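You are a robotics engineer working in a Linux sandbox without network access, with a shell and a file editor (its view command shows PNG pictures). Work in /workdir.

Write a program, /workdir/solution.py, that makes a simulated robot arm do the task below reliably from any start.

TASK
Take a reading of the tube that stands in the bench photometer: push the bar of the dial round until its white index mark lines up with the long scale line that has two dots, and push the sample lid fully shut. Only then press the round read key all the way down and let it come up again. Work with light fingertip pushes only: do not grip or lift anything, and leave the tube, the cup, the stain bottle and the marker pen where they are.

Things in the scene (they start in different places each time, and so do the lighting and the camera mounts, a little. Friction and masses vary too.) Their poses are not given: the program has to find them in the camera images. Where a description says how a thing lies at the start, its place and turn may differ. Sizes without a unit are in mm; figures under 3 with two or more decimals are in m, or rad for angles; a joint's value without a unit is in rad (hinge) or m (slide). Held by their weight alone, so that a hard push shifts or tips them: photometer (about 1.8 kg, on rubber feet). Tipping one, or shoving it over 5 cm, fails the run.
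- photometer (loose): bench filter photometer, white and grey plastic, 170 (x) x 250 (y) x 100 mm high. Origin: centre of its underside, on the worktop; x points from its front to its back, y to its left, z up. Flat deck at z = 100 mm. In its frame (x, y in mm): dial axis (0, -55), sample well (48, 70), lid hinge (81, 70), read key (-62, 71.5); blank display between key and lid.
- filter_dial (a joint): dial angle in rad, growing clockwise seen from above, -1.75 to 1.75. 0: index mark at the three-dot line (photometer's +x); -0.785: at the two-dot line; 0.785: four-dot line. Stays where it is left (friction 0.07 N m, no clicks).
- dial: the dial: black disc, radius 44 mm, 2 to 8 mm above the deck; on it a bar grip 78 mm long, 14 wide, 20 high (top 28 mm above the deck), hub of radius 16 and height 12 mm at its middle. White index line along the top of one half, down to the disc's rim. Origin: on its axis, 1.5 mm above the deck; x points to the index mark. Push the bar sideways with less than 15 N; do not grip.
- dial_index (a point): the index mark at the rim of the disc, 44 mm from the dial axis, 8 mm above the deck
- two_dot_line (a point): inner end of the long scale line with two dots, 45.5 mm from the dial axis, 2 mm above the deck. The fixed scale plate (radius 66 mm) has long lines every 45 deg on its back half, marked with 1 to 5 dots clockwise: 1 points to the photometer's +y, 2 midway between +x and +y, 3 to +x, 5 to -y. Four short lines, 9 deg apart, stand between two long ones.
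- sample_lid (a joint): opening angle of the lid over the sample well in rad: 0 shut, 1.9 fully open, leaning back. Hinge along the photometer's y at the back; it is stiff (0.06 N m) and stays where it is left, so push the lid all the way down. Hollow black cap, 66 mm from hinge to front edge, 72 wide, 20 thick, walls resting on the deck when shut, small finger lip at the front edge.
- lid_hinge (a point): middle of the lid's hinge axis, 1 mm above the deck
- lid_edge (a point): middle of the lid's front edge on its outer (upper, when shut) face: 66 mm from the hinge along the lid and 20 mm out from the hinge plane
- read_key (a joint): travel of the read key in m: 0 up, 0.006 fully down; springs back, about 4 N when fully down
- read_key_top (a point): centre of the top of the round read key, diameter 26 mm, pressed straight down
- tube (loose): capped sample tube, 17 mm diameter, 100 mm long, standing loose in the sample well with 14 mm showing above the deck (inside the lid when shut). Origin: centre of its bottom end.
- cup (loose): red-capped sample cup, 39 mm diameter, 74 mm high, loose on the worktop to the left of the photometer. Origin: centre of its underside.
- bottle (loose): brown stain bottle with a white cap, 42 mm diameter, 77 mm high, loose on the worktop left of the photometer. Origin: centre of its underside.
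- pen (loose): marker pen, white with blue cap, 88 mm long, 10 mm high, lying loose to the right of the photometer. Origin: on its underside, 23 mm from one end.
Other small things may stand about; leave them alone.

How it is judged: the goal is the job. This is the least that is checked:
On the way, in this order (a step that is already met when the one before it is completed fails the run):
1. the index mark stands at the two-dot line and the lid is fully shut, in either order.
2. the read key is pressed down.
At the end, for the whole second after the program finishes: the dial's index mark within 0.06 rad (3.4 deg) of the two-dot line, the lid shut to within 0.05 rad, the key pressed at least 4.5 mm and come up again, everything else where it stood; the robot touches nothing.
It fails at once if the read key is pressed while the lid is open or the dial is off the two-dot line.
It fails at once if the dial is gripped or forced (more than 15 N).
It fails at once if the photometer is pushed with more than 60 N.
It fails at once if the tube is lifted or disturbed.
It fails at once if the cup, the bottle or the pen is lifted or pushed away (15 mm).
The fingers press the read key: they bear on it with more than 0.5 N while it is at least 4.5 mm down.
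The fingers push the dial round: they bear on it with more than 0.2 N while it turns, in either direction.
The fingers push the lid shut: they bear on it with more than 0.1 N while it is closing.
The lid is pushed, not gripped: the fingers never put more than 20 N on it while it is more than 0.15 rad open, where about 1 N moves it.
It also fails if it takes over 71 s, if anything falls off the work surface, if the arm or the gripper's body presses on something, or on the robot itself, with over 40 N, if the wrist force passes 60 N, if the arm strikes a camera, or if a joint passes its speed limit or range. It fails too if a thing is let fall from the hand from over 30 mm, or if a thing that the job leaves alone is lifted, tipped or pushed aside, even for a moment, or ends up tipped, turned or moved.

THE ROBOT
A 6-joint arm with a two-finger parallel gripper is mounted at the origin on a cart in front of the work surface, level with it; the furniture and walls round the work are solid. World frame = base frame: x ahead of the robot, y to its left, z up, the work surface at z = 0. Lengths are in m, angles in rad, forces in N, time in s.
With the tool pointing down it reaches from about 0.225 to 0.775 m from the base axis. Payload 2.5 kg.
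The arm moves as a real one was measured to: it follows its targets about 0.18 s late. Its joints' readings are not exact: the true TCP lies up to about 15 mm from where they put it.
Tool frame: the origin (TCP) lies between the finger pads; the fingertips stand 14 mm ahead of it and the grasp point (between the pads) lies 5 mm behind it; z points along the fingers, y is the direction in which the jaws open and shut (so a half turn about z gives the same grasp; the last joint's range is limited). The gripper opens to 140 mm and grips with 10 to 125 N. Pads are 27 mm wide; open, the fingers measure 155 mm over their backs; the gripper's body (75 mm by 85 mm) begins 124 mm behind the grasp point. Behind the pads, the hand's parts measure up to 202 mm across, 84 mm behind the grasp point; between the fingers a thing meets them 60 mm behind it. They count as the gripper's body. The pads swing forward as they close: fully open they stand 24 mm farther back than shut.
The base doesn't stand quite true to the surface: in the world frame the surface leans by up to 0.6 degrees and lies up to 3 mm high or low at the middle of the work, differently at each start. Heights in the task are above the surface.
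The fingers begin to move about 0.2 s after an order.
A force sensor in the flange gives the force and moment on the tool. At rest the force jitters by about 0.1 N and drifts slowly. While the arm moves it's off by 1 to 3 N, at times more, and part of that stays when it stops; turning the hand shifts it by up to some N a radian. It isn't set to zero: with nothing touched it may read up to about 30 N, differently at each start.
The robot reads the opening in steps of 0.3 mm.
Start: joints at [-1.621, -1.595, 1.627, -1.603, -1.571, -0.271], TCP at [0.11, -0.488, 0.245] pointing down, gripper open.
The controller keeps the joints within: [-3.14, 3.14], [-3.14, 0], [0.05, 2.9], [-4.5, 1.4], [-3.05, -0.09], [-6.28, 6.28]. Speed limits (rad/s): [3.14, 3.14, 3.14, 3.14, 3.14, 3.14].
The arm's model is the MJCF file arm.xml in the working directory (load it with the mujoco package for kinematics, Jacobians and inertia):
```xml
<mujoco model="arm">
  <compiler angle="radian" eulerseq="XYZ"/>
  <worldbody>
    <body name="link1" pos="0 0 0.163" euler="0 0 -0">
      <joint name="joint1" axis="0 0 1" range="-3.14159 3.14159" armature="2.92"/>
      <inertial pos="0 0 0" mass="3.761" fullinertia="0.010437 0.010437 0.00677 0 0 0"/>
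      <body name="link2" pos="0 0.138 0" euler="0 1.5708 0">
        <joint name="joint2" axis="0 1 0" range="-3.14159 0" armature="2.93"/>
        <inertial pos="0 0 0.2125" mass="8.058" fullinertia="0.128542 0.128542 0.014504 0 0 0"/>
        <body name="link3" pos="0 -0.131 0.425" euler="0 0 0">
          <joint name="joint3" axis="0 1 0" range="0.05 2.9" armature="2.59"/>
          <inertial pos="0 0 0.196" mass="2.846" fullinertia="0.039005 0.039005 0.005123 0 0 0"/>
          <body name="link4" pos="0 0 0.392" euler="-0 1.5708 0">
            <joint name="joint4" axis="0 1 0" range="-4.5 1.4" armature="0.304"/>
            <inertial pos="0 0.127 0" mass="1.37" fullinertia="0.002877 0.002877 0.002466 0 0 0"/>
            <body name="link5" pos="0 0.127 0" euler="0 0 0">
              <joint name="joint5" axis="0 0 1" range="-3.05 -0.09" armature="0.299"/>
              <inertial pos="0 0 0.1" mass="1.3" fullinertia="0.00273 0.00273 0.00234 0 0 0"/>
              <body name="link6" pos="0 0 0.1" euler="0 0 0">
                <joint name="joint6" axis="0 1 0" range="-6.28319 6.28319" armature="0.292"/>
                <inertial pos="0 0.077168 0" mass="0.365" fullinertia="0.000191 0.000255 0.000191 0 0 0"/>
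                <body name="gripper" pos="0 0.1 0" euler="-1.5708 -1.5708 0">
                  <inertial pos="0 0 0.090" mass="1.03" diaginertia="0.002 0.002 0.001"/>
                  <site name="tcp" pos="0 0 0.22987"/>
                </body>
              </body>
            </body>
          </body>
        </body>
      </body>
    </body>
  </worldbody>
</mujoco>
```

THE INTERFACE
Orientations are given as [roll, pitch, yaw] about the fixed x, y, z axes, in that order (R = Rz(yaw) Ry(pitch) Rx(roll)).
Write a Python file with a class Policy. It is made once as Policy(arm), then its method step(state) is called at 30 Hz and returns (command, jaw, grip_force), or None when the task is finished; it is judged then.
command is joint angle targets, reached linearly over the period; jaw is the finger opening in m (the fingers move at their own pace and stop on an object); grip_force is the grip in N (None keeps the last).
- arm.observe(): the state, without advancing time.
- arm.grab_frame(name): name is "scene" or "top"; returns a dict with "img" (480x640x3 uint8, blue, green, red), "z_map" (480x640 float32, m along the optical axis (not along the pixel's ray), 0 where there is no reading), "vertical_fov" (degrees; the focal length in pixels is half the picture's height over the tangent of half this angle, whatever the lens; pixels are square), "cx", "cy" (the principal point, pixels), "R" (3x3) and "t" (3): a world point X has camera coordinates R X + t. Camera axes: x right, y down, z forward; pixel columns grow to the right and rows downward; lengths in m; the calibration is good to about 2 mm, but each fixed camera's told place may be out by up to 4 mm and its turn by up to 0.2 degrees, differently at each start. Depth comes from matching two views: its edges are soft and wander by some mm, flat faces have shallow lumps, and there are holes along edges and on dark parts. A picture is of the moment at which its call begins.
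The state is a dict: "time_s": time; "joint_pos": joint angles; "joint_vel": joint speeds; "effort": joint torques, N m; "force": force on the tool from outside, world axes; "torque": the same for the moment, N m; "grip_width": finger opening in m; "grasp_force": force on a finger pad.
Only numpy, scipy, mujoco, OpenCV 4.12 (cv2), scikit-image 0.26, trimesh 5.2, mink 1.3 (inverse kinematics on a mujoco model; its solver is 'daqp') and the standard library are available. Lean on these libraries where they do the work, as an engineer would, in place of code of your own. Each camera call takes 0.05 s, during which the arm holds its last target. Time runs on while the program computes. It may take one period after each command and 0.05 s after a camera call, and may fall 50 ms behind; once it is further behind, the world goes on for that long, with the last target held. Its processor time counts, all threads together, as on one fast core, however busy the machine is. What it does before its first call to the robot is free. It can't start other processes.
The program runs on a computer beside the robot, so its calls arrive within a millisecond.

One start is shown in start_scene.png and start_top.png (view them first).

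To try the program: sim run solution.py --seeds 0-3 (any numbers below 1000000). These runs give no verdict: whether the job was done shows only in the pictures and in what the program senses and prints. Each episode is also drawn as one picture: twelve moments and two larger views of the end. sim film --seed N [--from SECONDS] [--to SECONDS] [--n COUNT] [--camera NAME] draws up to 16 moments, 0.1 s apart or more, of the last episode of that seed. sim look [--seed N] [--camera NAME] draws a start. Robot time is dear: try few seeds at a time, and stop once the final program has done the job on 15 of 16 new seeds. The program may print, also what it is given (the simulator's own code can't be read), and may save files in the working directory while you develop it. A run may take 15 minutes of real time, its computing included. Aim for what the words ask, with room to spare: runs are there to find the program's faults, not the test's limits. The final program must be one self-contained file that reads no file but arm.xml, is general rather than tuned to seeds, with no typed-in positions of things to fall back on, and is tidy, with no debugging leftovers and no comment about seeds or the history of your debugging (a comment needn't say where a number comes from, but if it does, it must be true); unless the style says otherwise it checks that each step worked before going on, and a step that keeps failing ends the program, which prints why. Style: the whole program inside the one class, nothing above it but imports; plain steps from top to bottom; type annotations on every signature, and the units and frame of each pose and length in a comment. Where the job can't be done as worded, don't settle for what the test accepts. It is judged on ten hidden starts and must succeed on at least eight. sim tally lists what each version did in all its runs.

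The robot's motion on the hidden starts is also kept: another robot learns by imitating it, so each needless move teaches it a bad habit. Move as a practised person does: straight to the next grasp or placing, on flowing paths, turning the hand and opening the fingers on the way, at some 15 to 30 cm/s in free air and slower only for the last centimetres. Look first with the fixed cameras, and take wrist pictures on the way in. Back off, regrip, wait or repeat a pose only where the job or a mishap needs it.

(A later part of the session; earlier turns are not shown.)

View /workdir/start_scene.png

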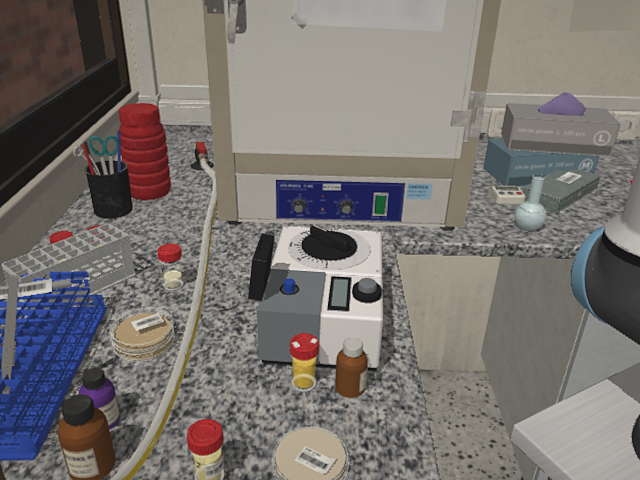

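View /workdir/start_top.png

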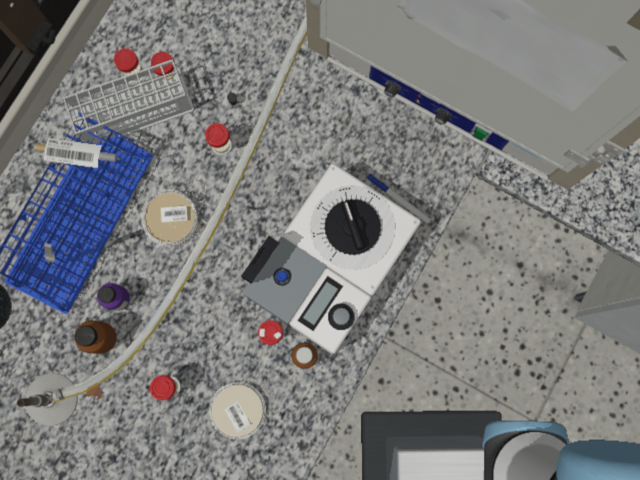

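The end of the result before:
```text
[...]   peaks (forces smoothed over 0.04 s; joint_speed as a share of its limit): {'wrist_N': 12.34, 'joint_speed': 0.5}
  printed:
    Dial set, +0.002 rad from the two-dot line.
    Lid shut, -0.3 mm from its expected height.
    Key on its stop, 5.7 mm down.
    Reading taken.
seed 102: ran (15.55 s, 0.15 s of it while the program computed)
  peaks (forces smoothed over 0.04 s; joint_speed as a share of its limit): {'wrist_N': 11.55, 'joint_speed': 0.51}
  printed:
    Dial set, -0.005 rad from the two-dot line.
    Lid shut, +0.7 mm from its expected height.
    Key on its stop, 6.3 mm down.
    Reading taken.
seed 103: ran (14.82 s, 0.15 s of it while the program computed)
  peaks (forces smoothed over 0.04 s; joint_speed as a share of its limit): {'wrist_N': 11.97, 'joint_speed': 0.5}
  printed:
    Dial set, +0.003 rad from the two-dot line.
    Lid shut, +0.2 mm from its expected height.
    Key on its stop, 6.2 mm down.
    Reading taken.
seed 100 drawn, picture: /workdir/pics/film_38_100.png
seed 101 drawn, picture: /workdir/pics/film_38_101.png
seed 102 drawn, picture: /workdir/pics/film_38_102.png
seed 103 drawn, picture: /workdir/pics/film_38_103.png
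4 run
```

```bash
cd /workdir; for s in 104-109 110-115; do sim run solution.py --seeds $s | grep -v -e drawn -e printed; done
cat > dev/ends.py <<'E'
import cv2,glob,numpy as np,os
T=[]
for s in range(100,116):
    im=cv2.imread(max(glob.glob(f'pics/film_*_{s}.png'),key=os.path.getmtime))
    a=cv2.resize(im[675+90:675+370,210:450],None,fx=2,fy=2,interpolation=cv2.INTER_CUBIC);b=cv2.resize(im[675+160:675+400,600+200:600+406],(480,560),interpolation=cv2.INTER_CUBIC)
    t=(255*(np.hstack([a,b])/255)**.7).astype(np.uint8);cv2.putText(t,str(s),(5,30),0,1,(0,255,255),2);T.append(t)
for k in range(3):
    G=T[6*k:6*k+6];cv2.imwrite(f'dev/e{k}.png',np.vstack([np.hstack(G[i:i+2]) for i in range(0,len(G),2)]))
E
python dev/ends.py; sim tally | tail -4
```

View /workdir/dev/e0.png

View /workdir/dev/e1.png

View /workdir/dev/e2.png

```text
seed 104: ran (15.24 s, 0.21 s of it while the program computed)
  peaks (forces smoothed over 0.04 s; joint_speed as a share of its limit): {'wrist_N': 12.38, 'joint_speed': 0.51}
    Dial set, -0.005 rad from the two-dot line.
    Lid shut, +0.1 mm from its expected height.
    Key on its stop, 6.1 mm down.
    Reading taken.
seed 105: ran (15.27 s, 0.17 s of it while the program computed)
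  peaks (forces smoothed over 0.04 s; joint_speed as a share of its limit): {'wrist_N': 13.25, 'joint_speed': 0.51}
    Dial set, -0.003 rad from the two-dot line.
    Lid shut, +2.0 mm from its expected height.
    Key on its stop, 5.7 mm down.
    Reading taken.
seed 106: ran (14.64 s, 0.21 s of it while the program computed)
  peaks (forces smoothed over 0.04 s; joint_speed as a share of its limit): {'wrist_N': 10.97, 'joint_speed': 0.47}
    Dial set, +0.001 rad from the two-dot line.
    Lid shut, +1.5 mm from its expected height.
    Key on its stop, 6.9 mm down.
    Reading taken.
seed 107: ran (15.07 s, 0.17 s of it while the program computed)
  peaks (forces smoothed over 0.04 s; joint_speed as a share of its limit): {'wrist_N': 11.64, 'joint_speed': 0.49}
    Dial set, +0.005 rad from the two-dot line.
    Lid shut, +1.4 mm from its expected height.
    Key on its stop, 5.3 mm down.
    Reading taken.
seed 108: ran (15.06 s, 0.19 s of it while the program computed)
  peaks (forces smoothed over 0.04 s; joint_speed as a share of its limit): {'wrist_N': 11.07, 'joint_speed': 0.47}
    Dial set, +0.004 rad from the two-dot line.
    Lid shut, -0.6 mm from its expected height.
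    Key on its stop, 6.7 mm down.
    Reading taken.
seed 109: ran (15.23 s, 0.07 s of it while the program computed)
  peaks (forces smoothed over 0.04 s; joint_speed as a share of its limit): {'wrist_N': 12.95, 'joint_speed': 0.51}
    Dial set, -0.003 rad from the two-dot line.
    Lid shut, -1.7 mm from its expected height.
    Key on its stop, 5.9 mm down.
    Reading taken.
6 run
seed 110: ran (15.74 s, 0.24 s of it while the program computed)
  peaks (forces smoothed over 0.04 s; joint_speed as a share of its limit): {'wrist_N': 11.38, 'joint_speed': 0.51}
    Dial set, +0.005 rad from the two-dot line.
    Lid shut, +1.8 mm from its expected height.
    Key on its stop, 6.7 mm down.
    Reading taken.
seed 111: ran (15.52 s, 0.23 s of it while the program computed)
  peaks (forces smoothed over 0.04 s; joint_speed as a share of its limit): {'wrist_N': 12.66, 'joint_speed': 0.51}
    Dial set, +0.001 rad from the two-dot line.
    Lid shut, +0.4 mm from its expected height.
    Key on its stop, 5.5 mm down.
    Reading taken.
seed 112: ran (14.52 s, 0.25 s of it while the program computed)
  peaks (forces smoothed over 0.04 s; joint_speed as a share of its limit): {'wrist_N': 12.72, 'joint_speed': 0.49}
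    Dial set, -0.002 rad from the two-dot line.
    Lid shut, +1.8 mm from its expected height.
    Key on its stop, 6.2 mm down.
    Reading taken.
seed 113: ran (15.49 s, 0.16 s of it while the program computed)
  peaks (forces smoothed over 0.04 s; joint_speed as a share of its limit): {'wrist_N': 11.8, 'joint_speed': 0.51}
    Dial set, +0.002 rad from the two-dot line.
    Lid shut, +0.4 mm from its expected height.
    Key on its stop, 6.0 mm down.
    Reading taken.
seed 114: ran (14.87 s, 0.07 s of it while the program computed)
  peaks (forces smoothed over 0.04 s; joint_speed as a share of its limit): {'wrist_N': 12.88, 'joint_speed': 0.51}
    Dial set, +0.004 rad from the two-dot line.
    Lid shut, +1.8 mm from its expected height.
    Key on its stop, 5.5 mm down.
    Reading taken.
seed 115: ran (14.85 s, 0.05 s of it while the program computed)
  peaks (forces smoothed over 0.04 s; joint_speed as a share of its limit): {'wrist_N': 10.6, 'joint_speed': 0.5}
    Dial set, +0.006 rad from the two-dot line.
    Lid shut, -0.1 mm from its expected height.
    Key on its stop, 5.5 mm down.
    Reading taken.
6 run
version 7, dev/wrapped.py: 5 runs, on seeds 1-2,4-6; peak wrist force 14 N, highest fall 0 mm, largest shift of a thing to be left alone 0 mm
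version 8, dev/wrapped.py: 6 runs, on seeds 1-2,4,7-9; peak wrist force 4 N, highest fall 0 mm, largest shift of a thing to be left alone 0 mm
version 9, dev/wrapped.py: 1 runs, on seeds 9; peak wrist force 14 N, highest fall 0 mm, largest shift of a thing to be left alone 0 mm
version 10, solution.py as it stands: 16 runs, on seeds 100-115; peak wrist force 13 N, highest fall 0 mm, largest shift of a thing to be left alone 0 mm
```

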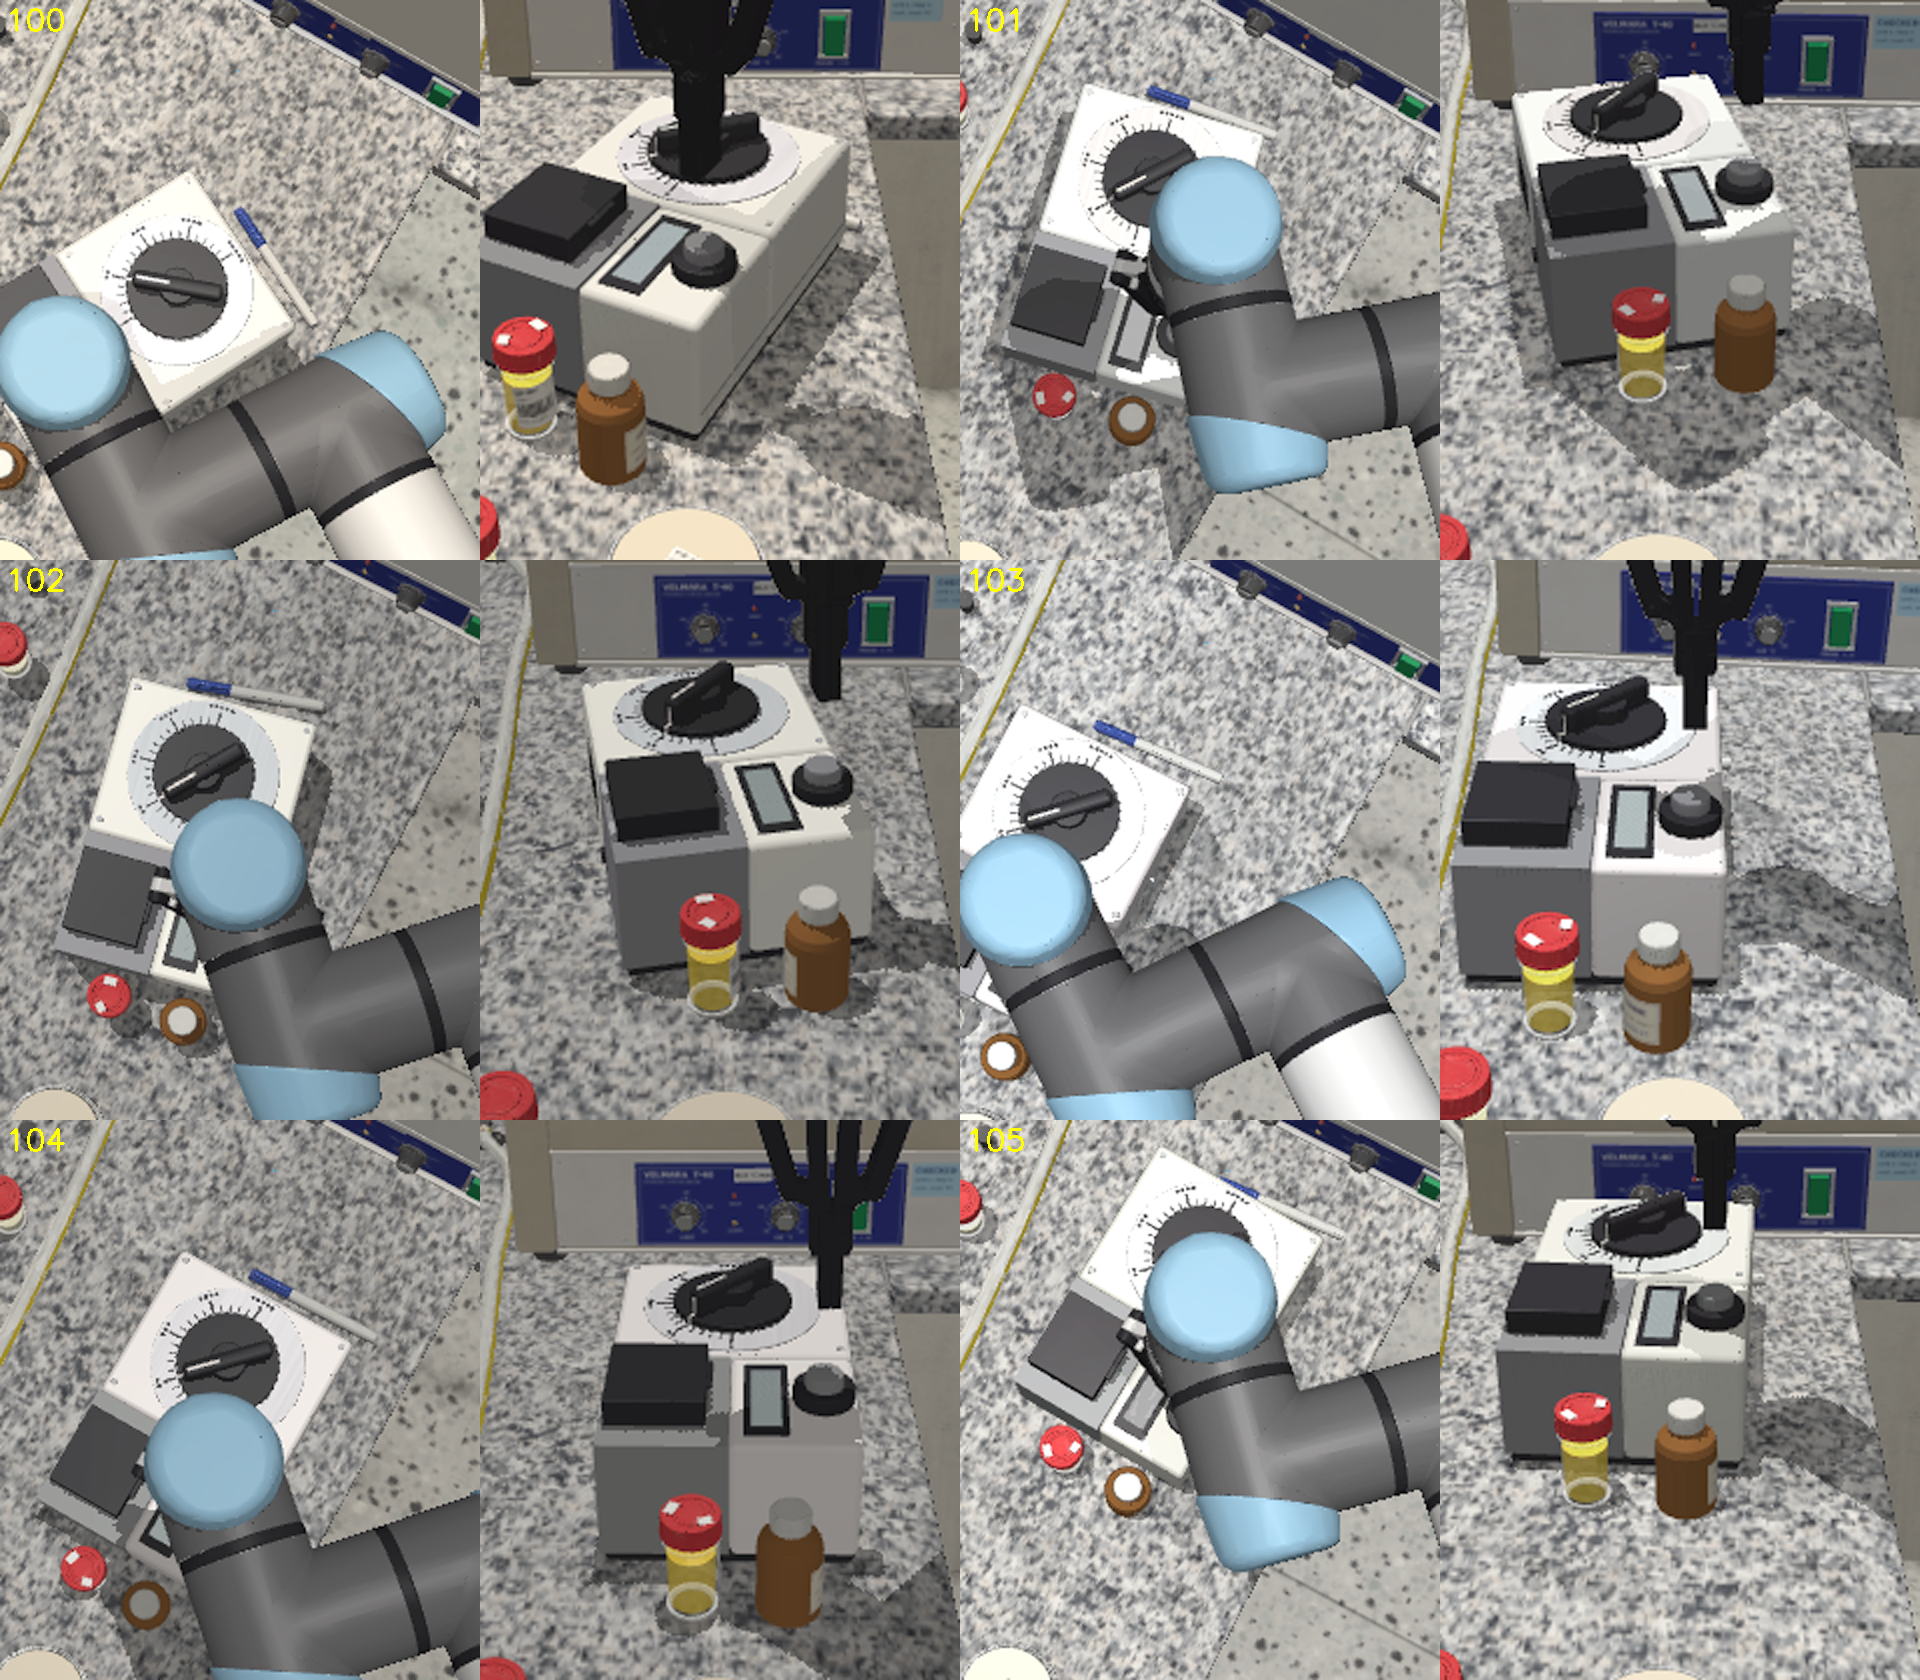

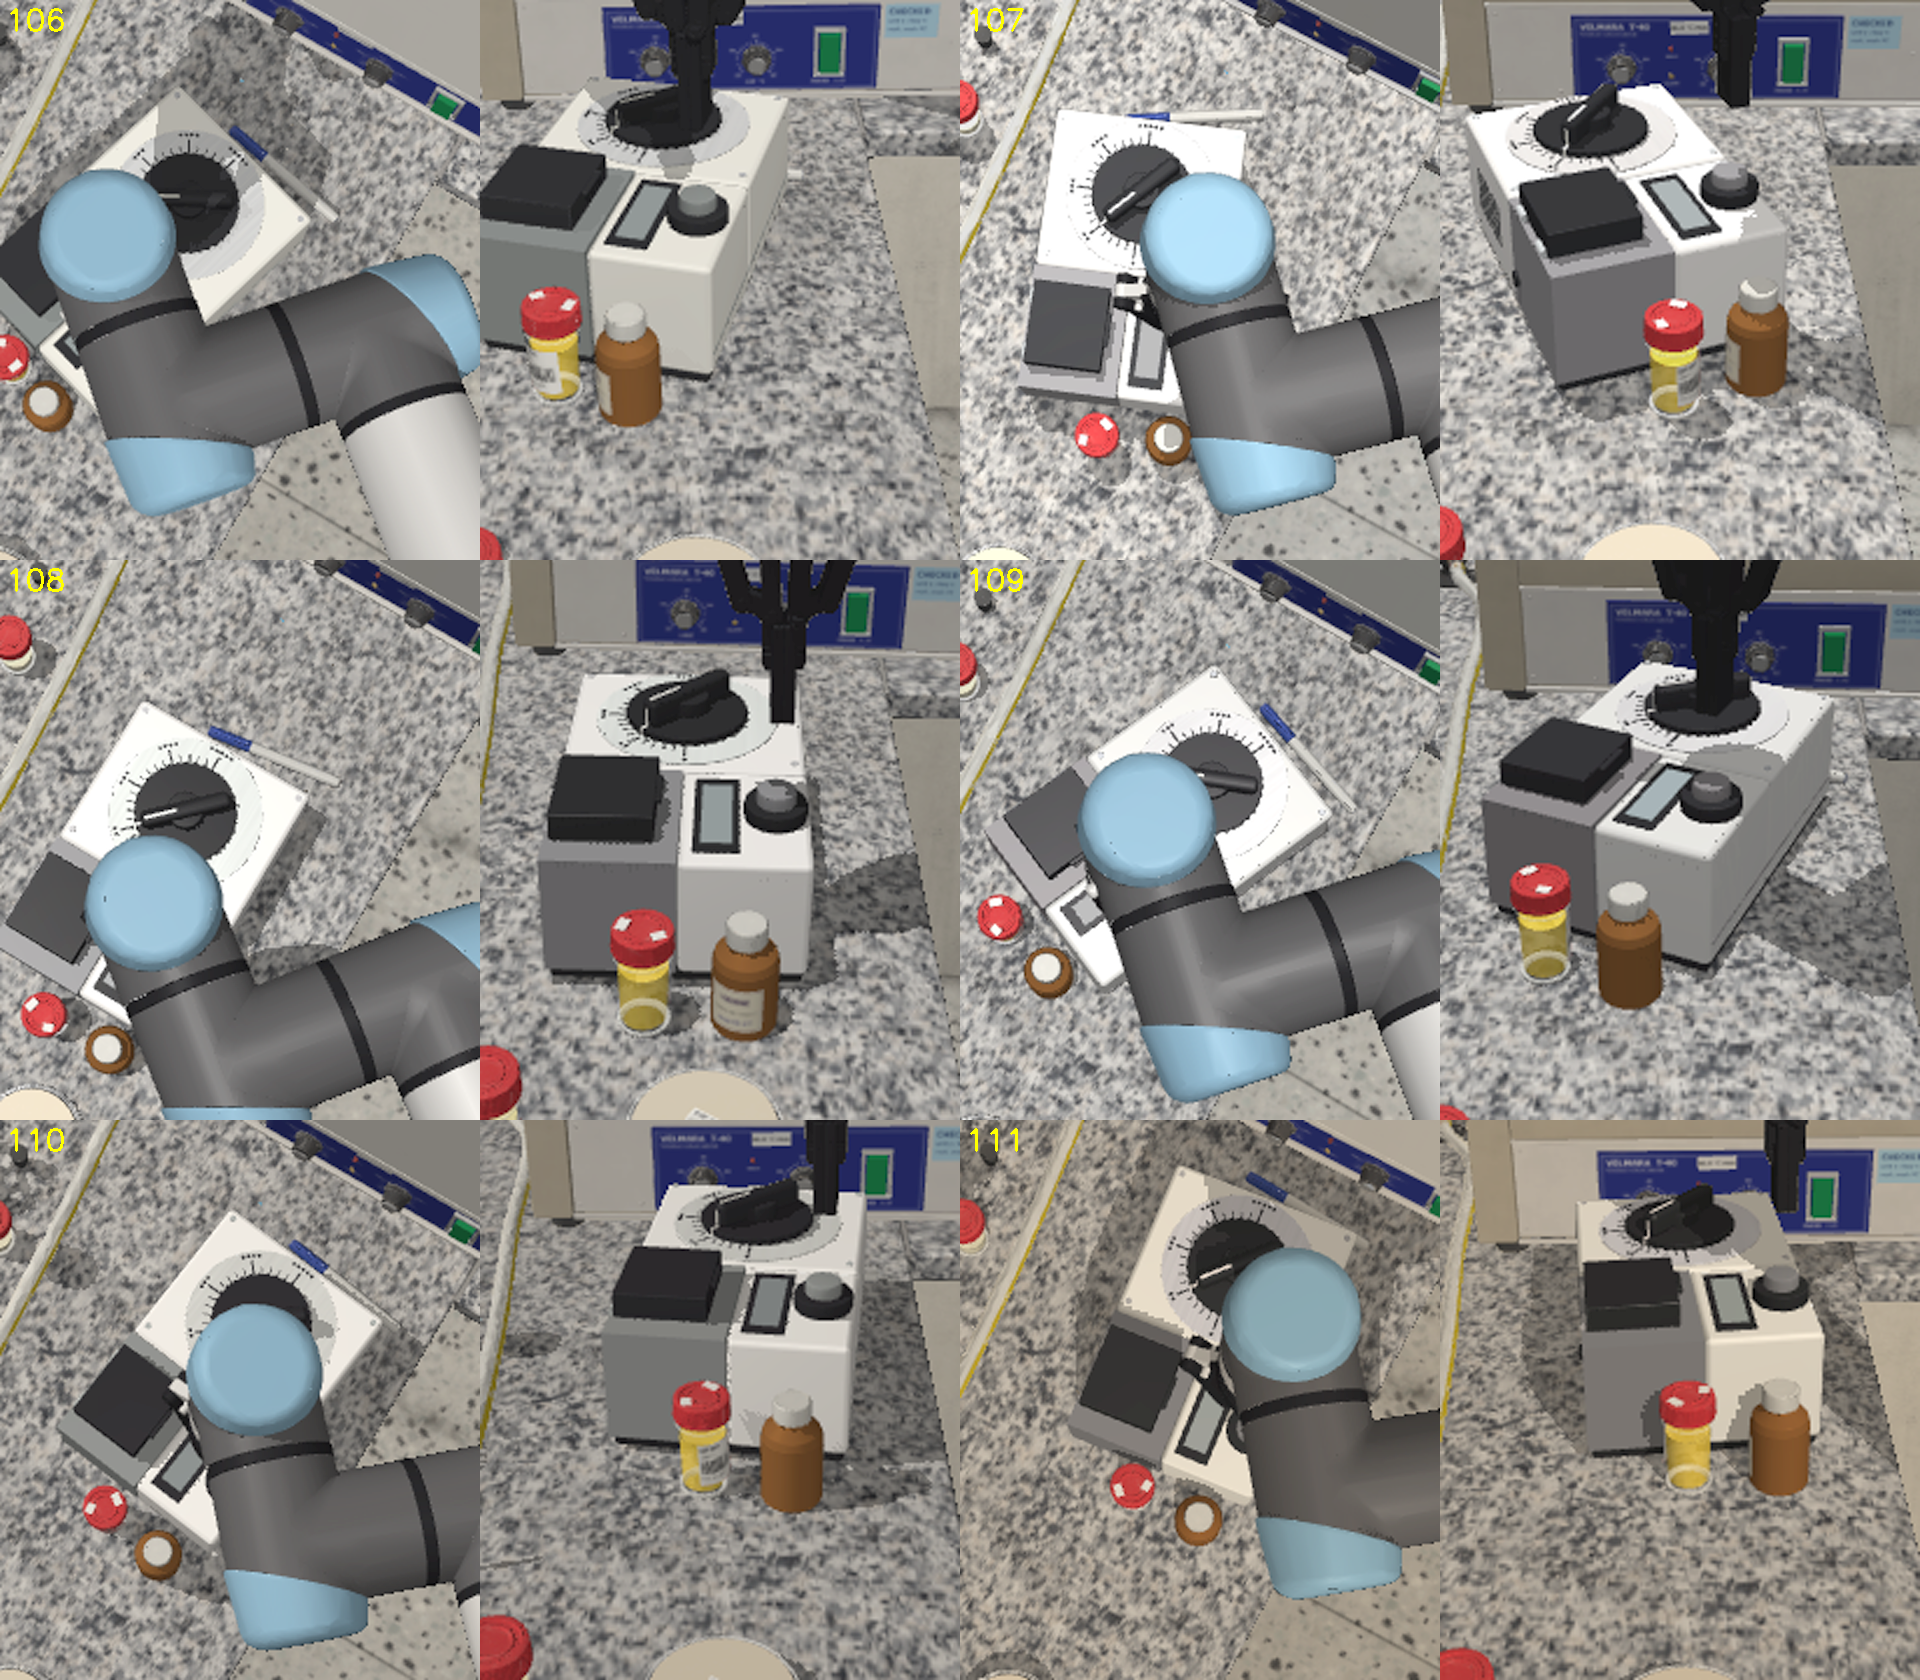

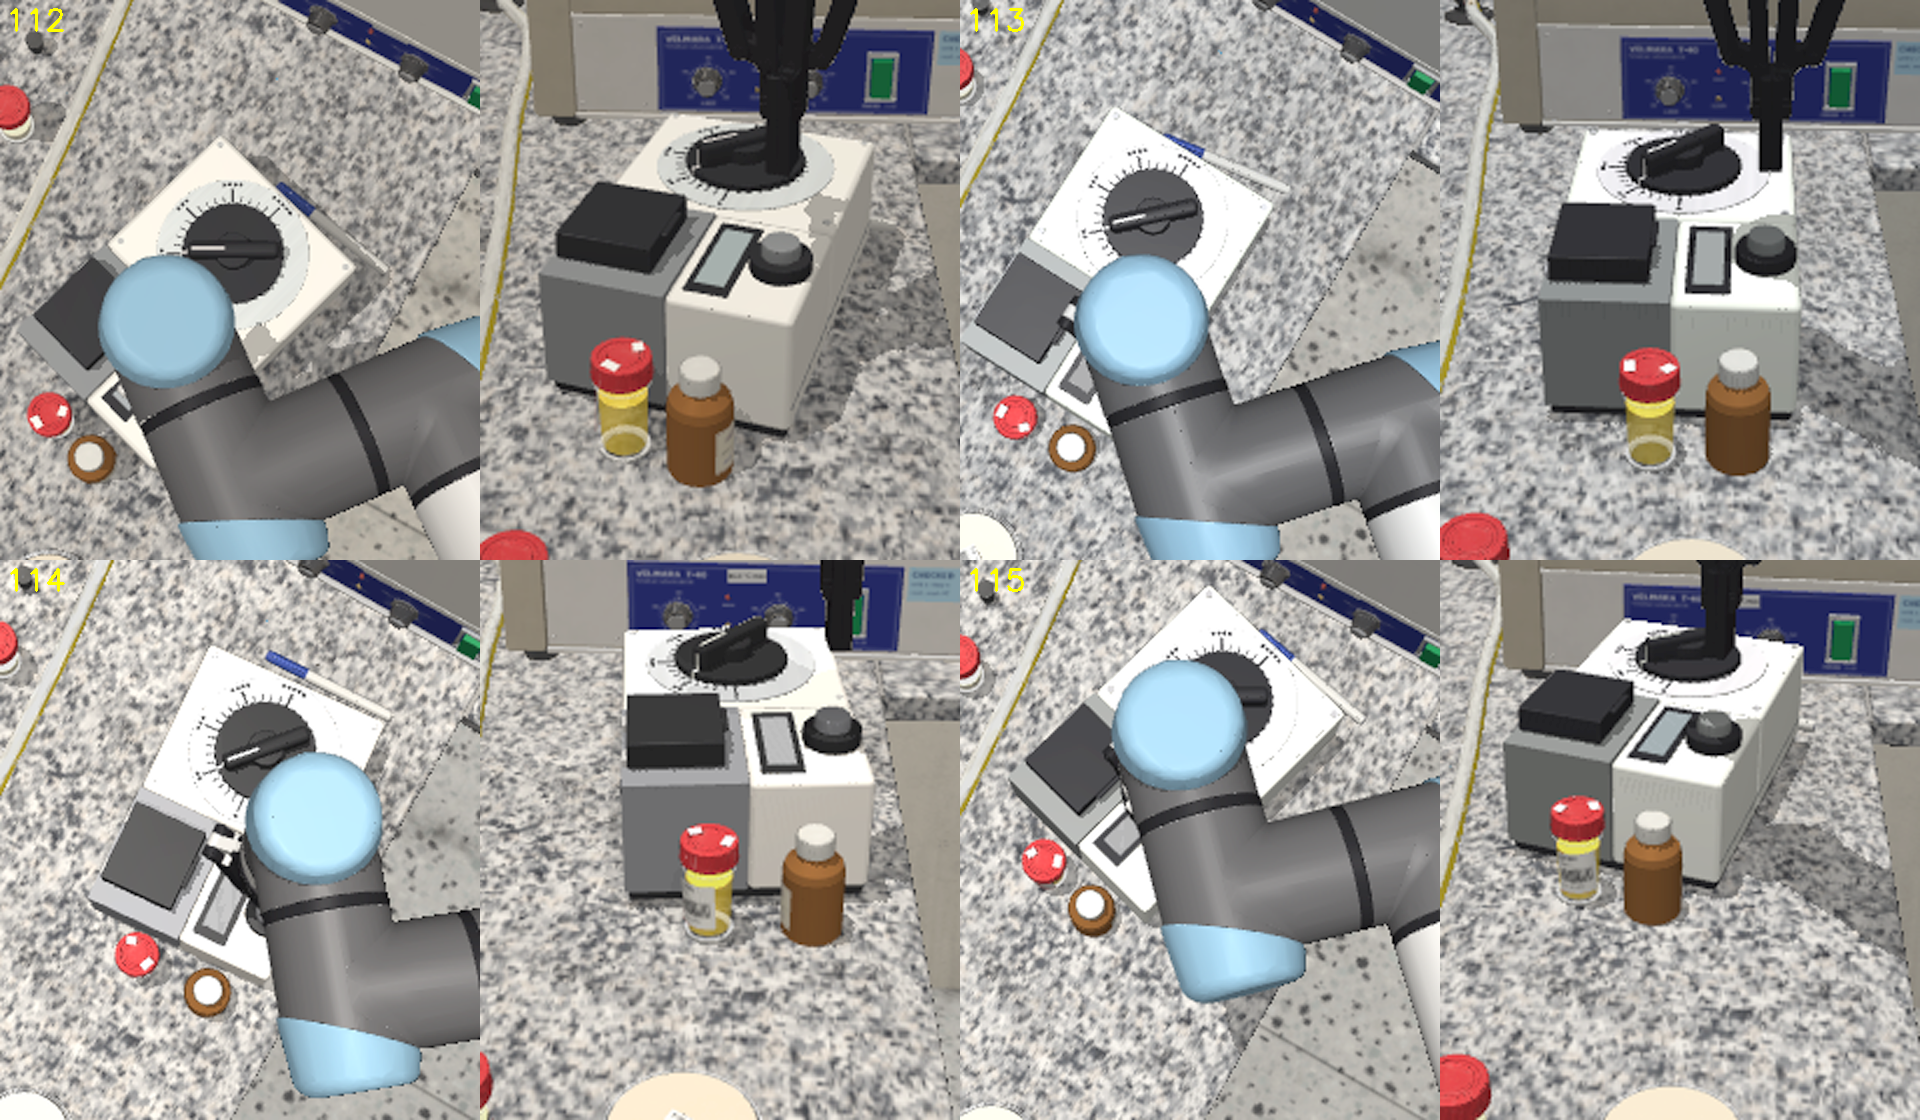

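```bash
cd /workdir; sim tally; rm -rf __pycache__; ls
```

```text
version 1, dev/grab.py: 12 runs, on seeds 0-11; peak wrist force 0 N, highest fall 0 mm, largest shift of a thing to be left alone 0 mm
version 2, dev/ex1.py: 1 runs, on seeds 3; peak wrist force 22 N, highest fall 0 mm, largest shift of a thing to be left alone 0 mm
version 3, dev/wrapped.py: 1 runs, on seeds 3; peak wrist force 1 N, highest fall 0 mm, largest shift of a thing to be left alone 0 mm
version 4, dev/wrapped.py: 1 runs, on seeds 3; peak wrist force 13 N, highest fall 0 mm, largest shift of a thing to be left alone 0 mm
version 5, dev/wrapped.py: 6 runs, on seeds 0-2,4-6; peak wrist force 14 N, highest fall 0 mm, largest shift of a thing to be left alone 5 mm
version 6, dev/wrapped.py: 1 runs, on seeds 1; peak wrist force 6 N, highest fall 0 mm, largest shift of a thing to be left alone 0 mm
version 7, dev/wrapped.py: 5 runs, on seeds 1-2,4-6; peak wrist force 14 N, highest fall 0 mm, largest shift of a thing to be left alone 0 mm
version 8, dev/wrapped.py: 6 runs, on seeds 1-2,4,7-9; peak wrist force 4 N, highest fall 0 mm, largest shift of a thing to be left alone 0 mm
version 9, dev/wrapped.py: 1 runs, on seeds 9; peak wrist force 14 N, highest fall 0 mm, largest shift of a thing to be left alone 0 mm
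version 10, solution.py as it stands: 16 runs, on seeds 100-115; peak wrist force 13 N, highest fall 0 mm, largest shift of a thing to be left alone 0 mm
arm.xml
data
dev
pics
solution.py
start_scene.png
start_top.png
```

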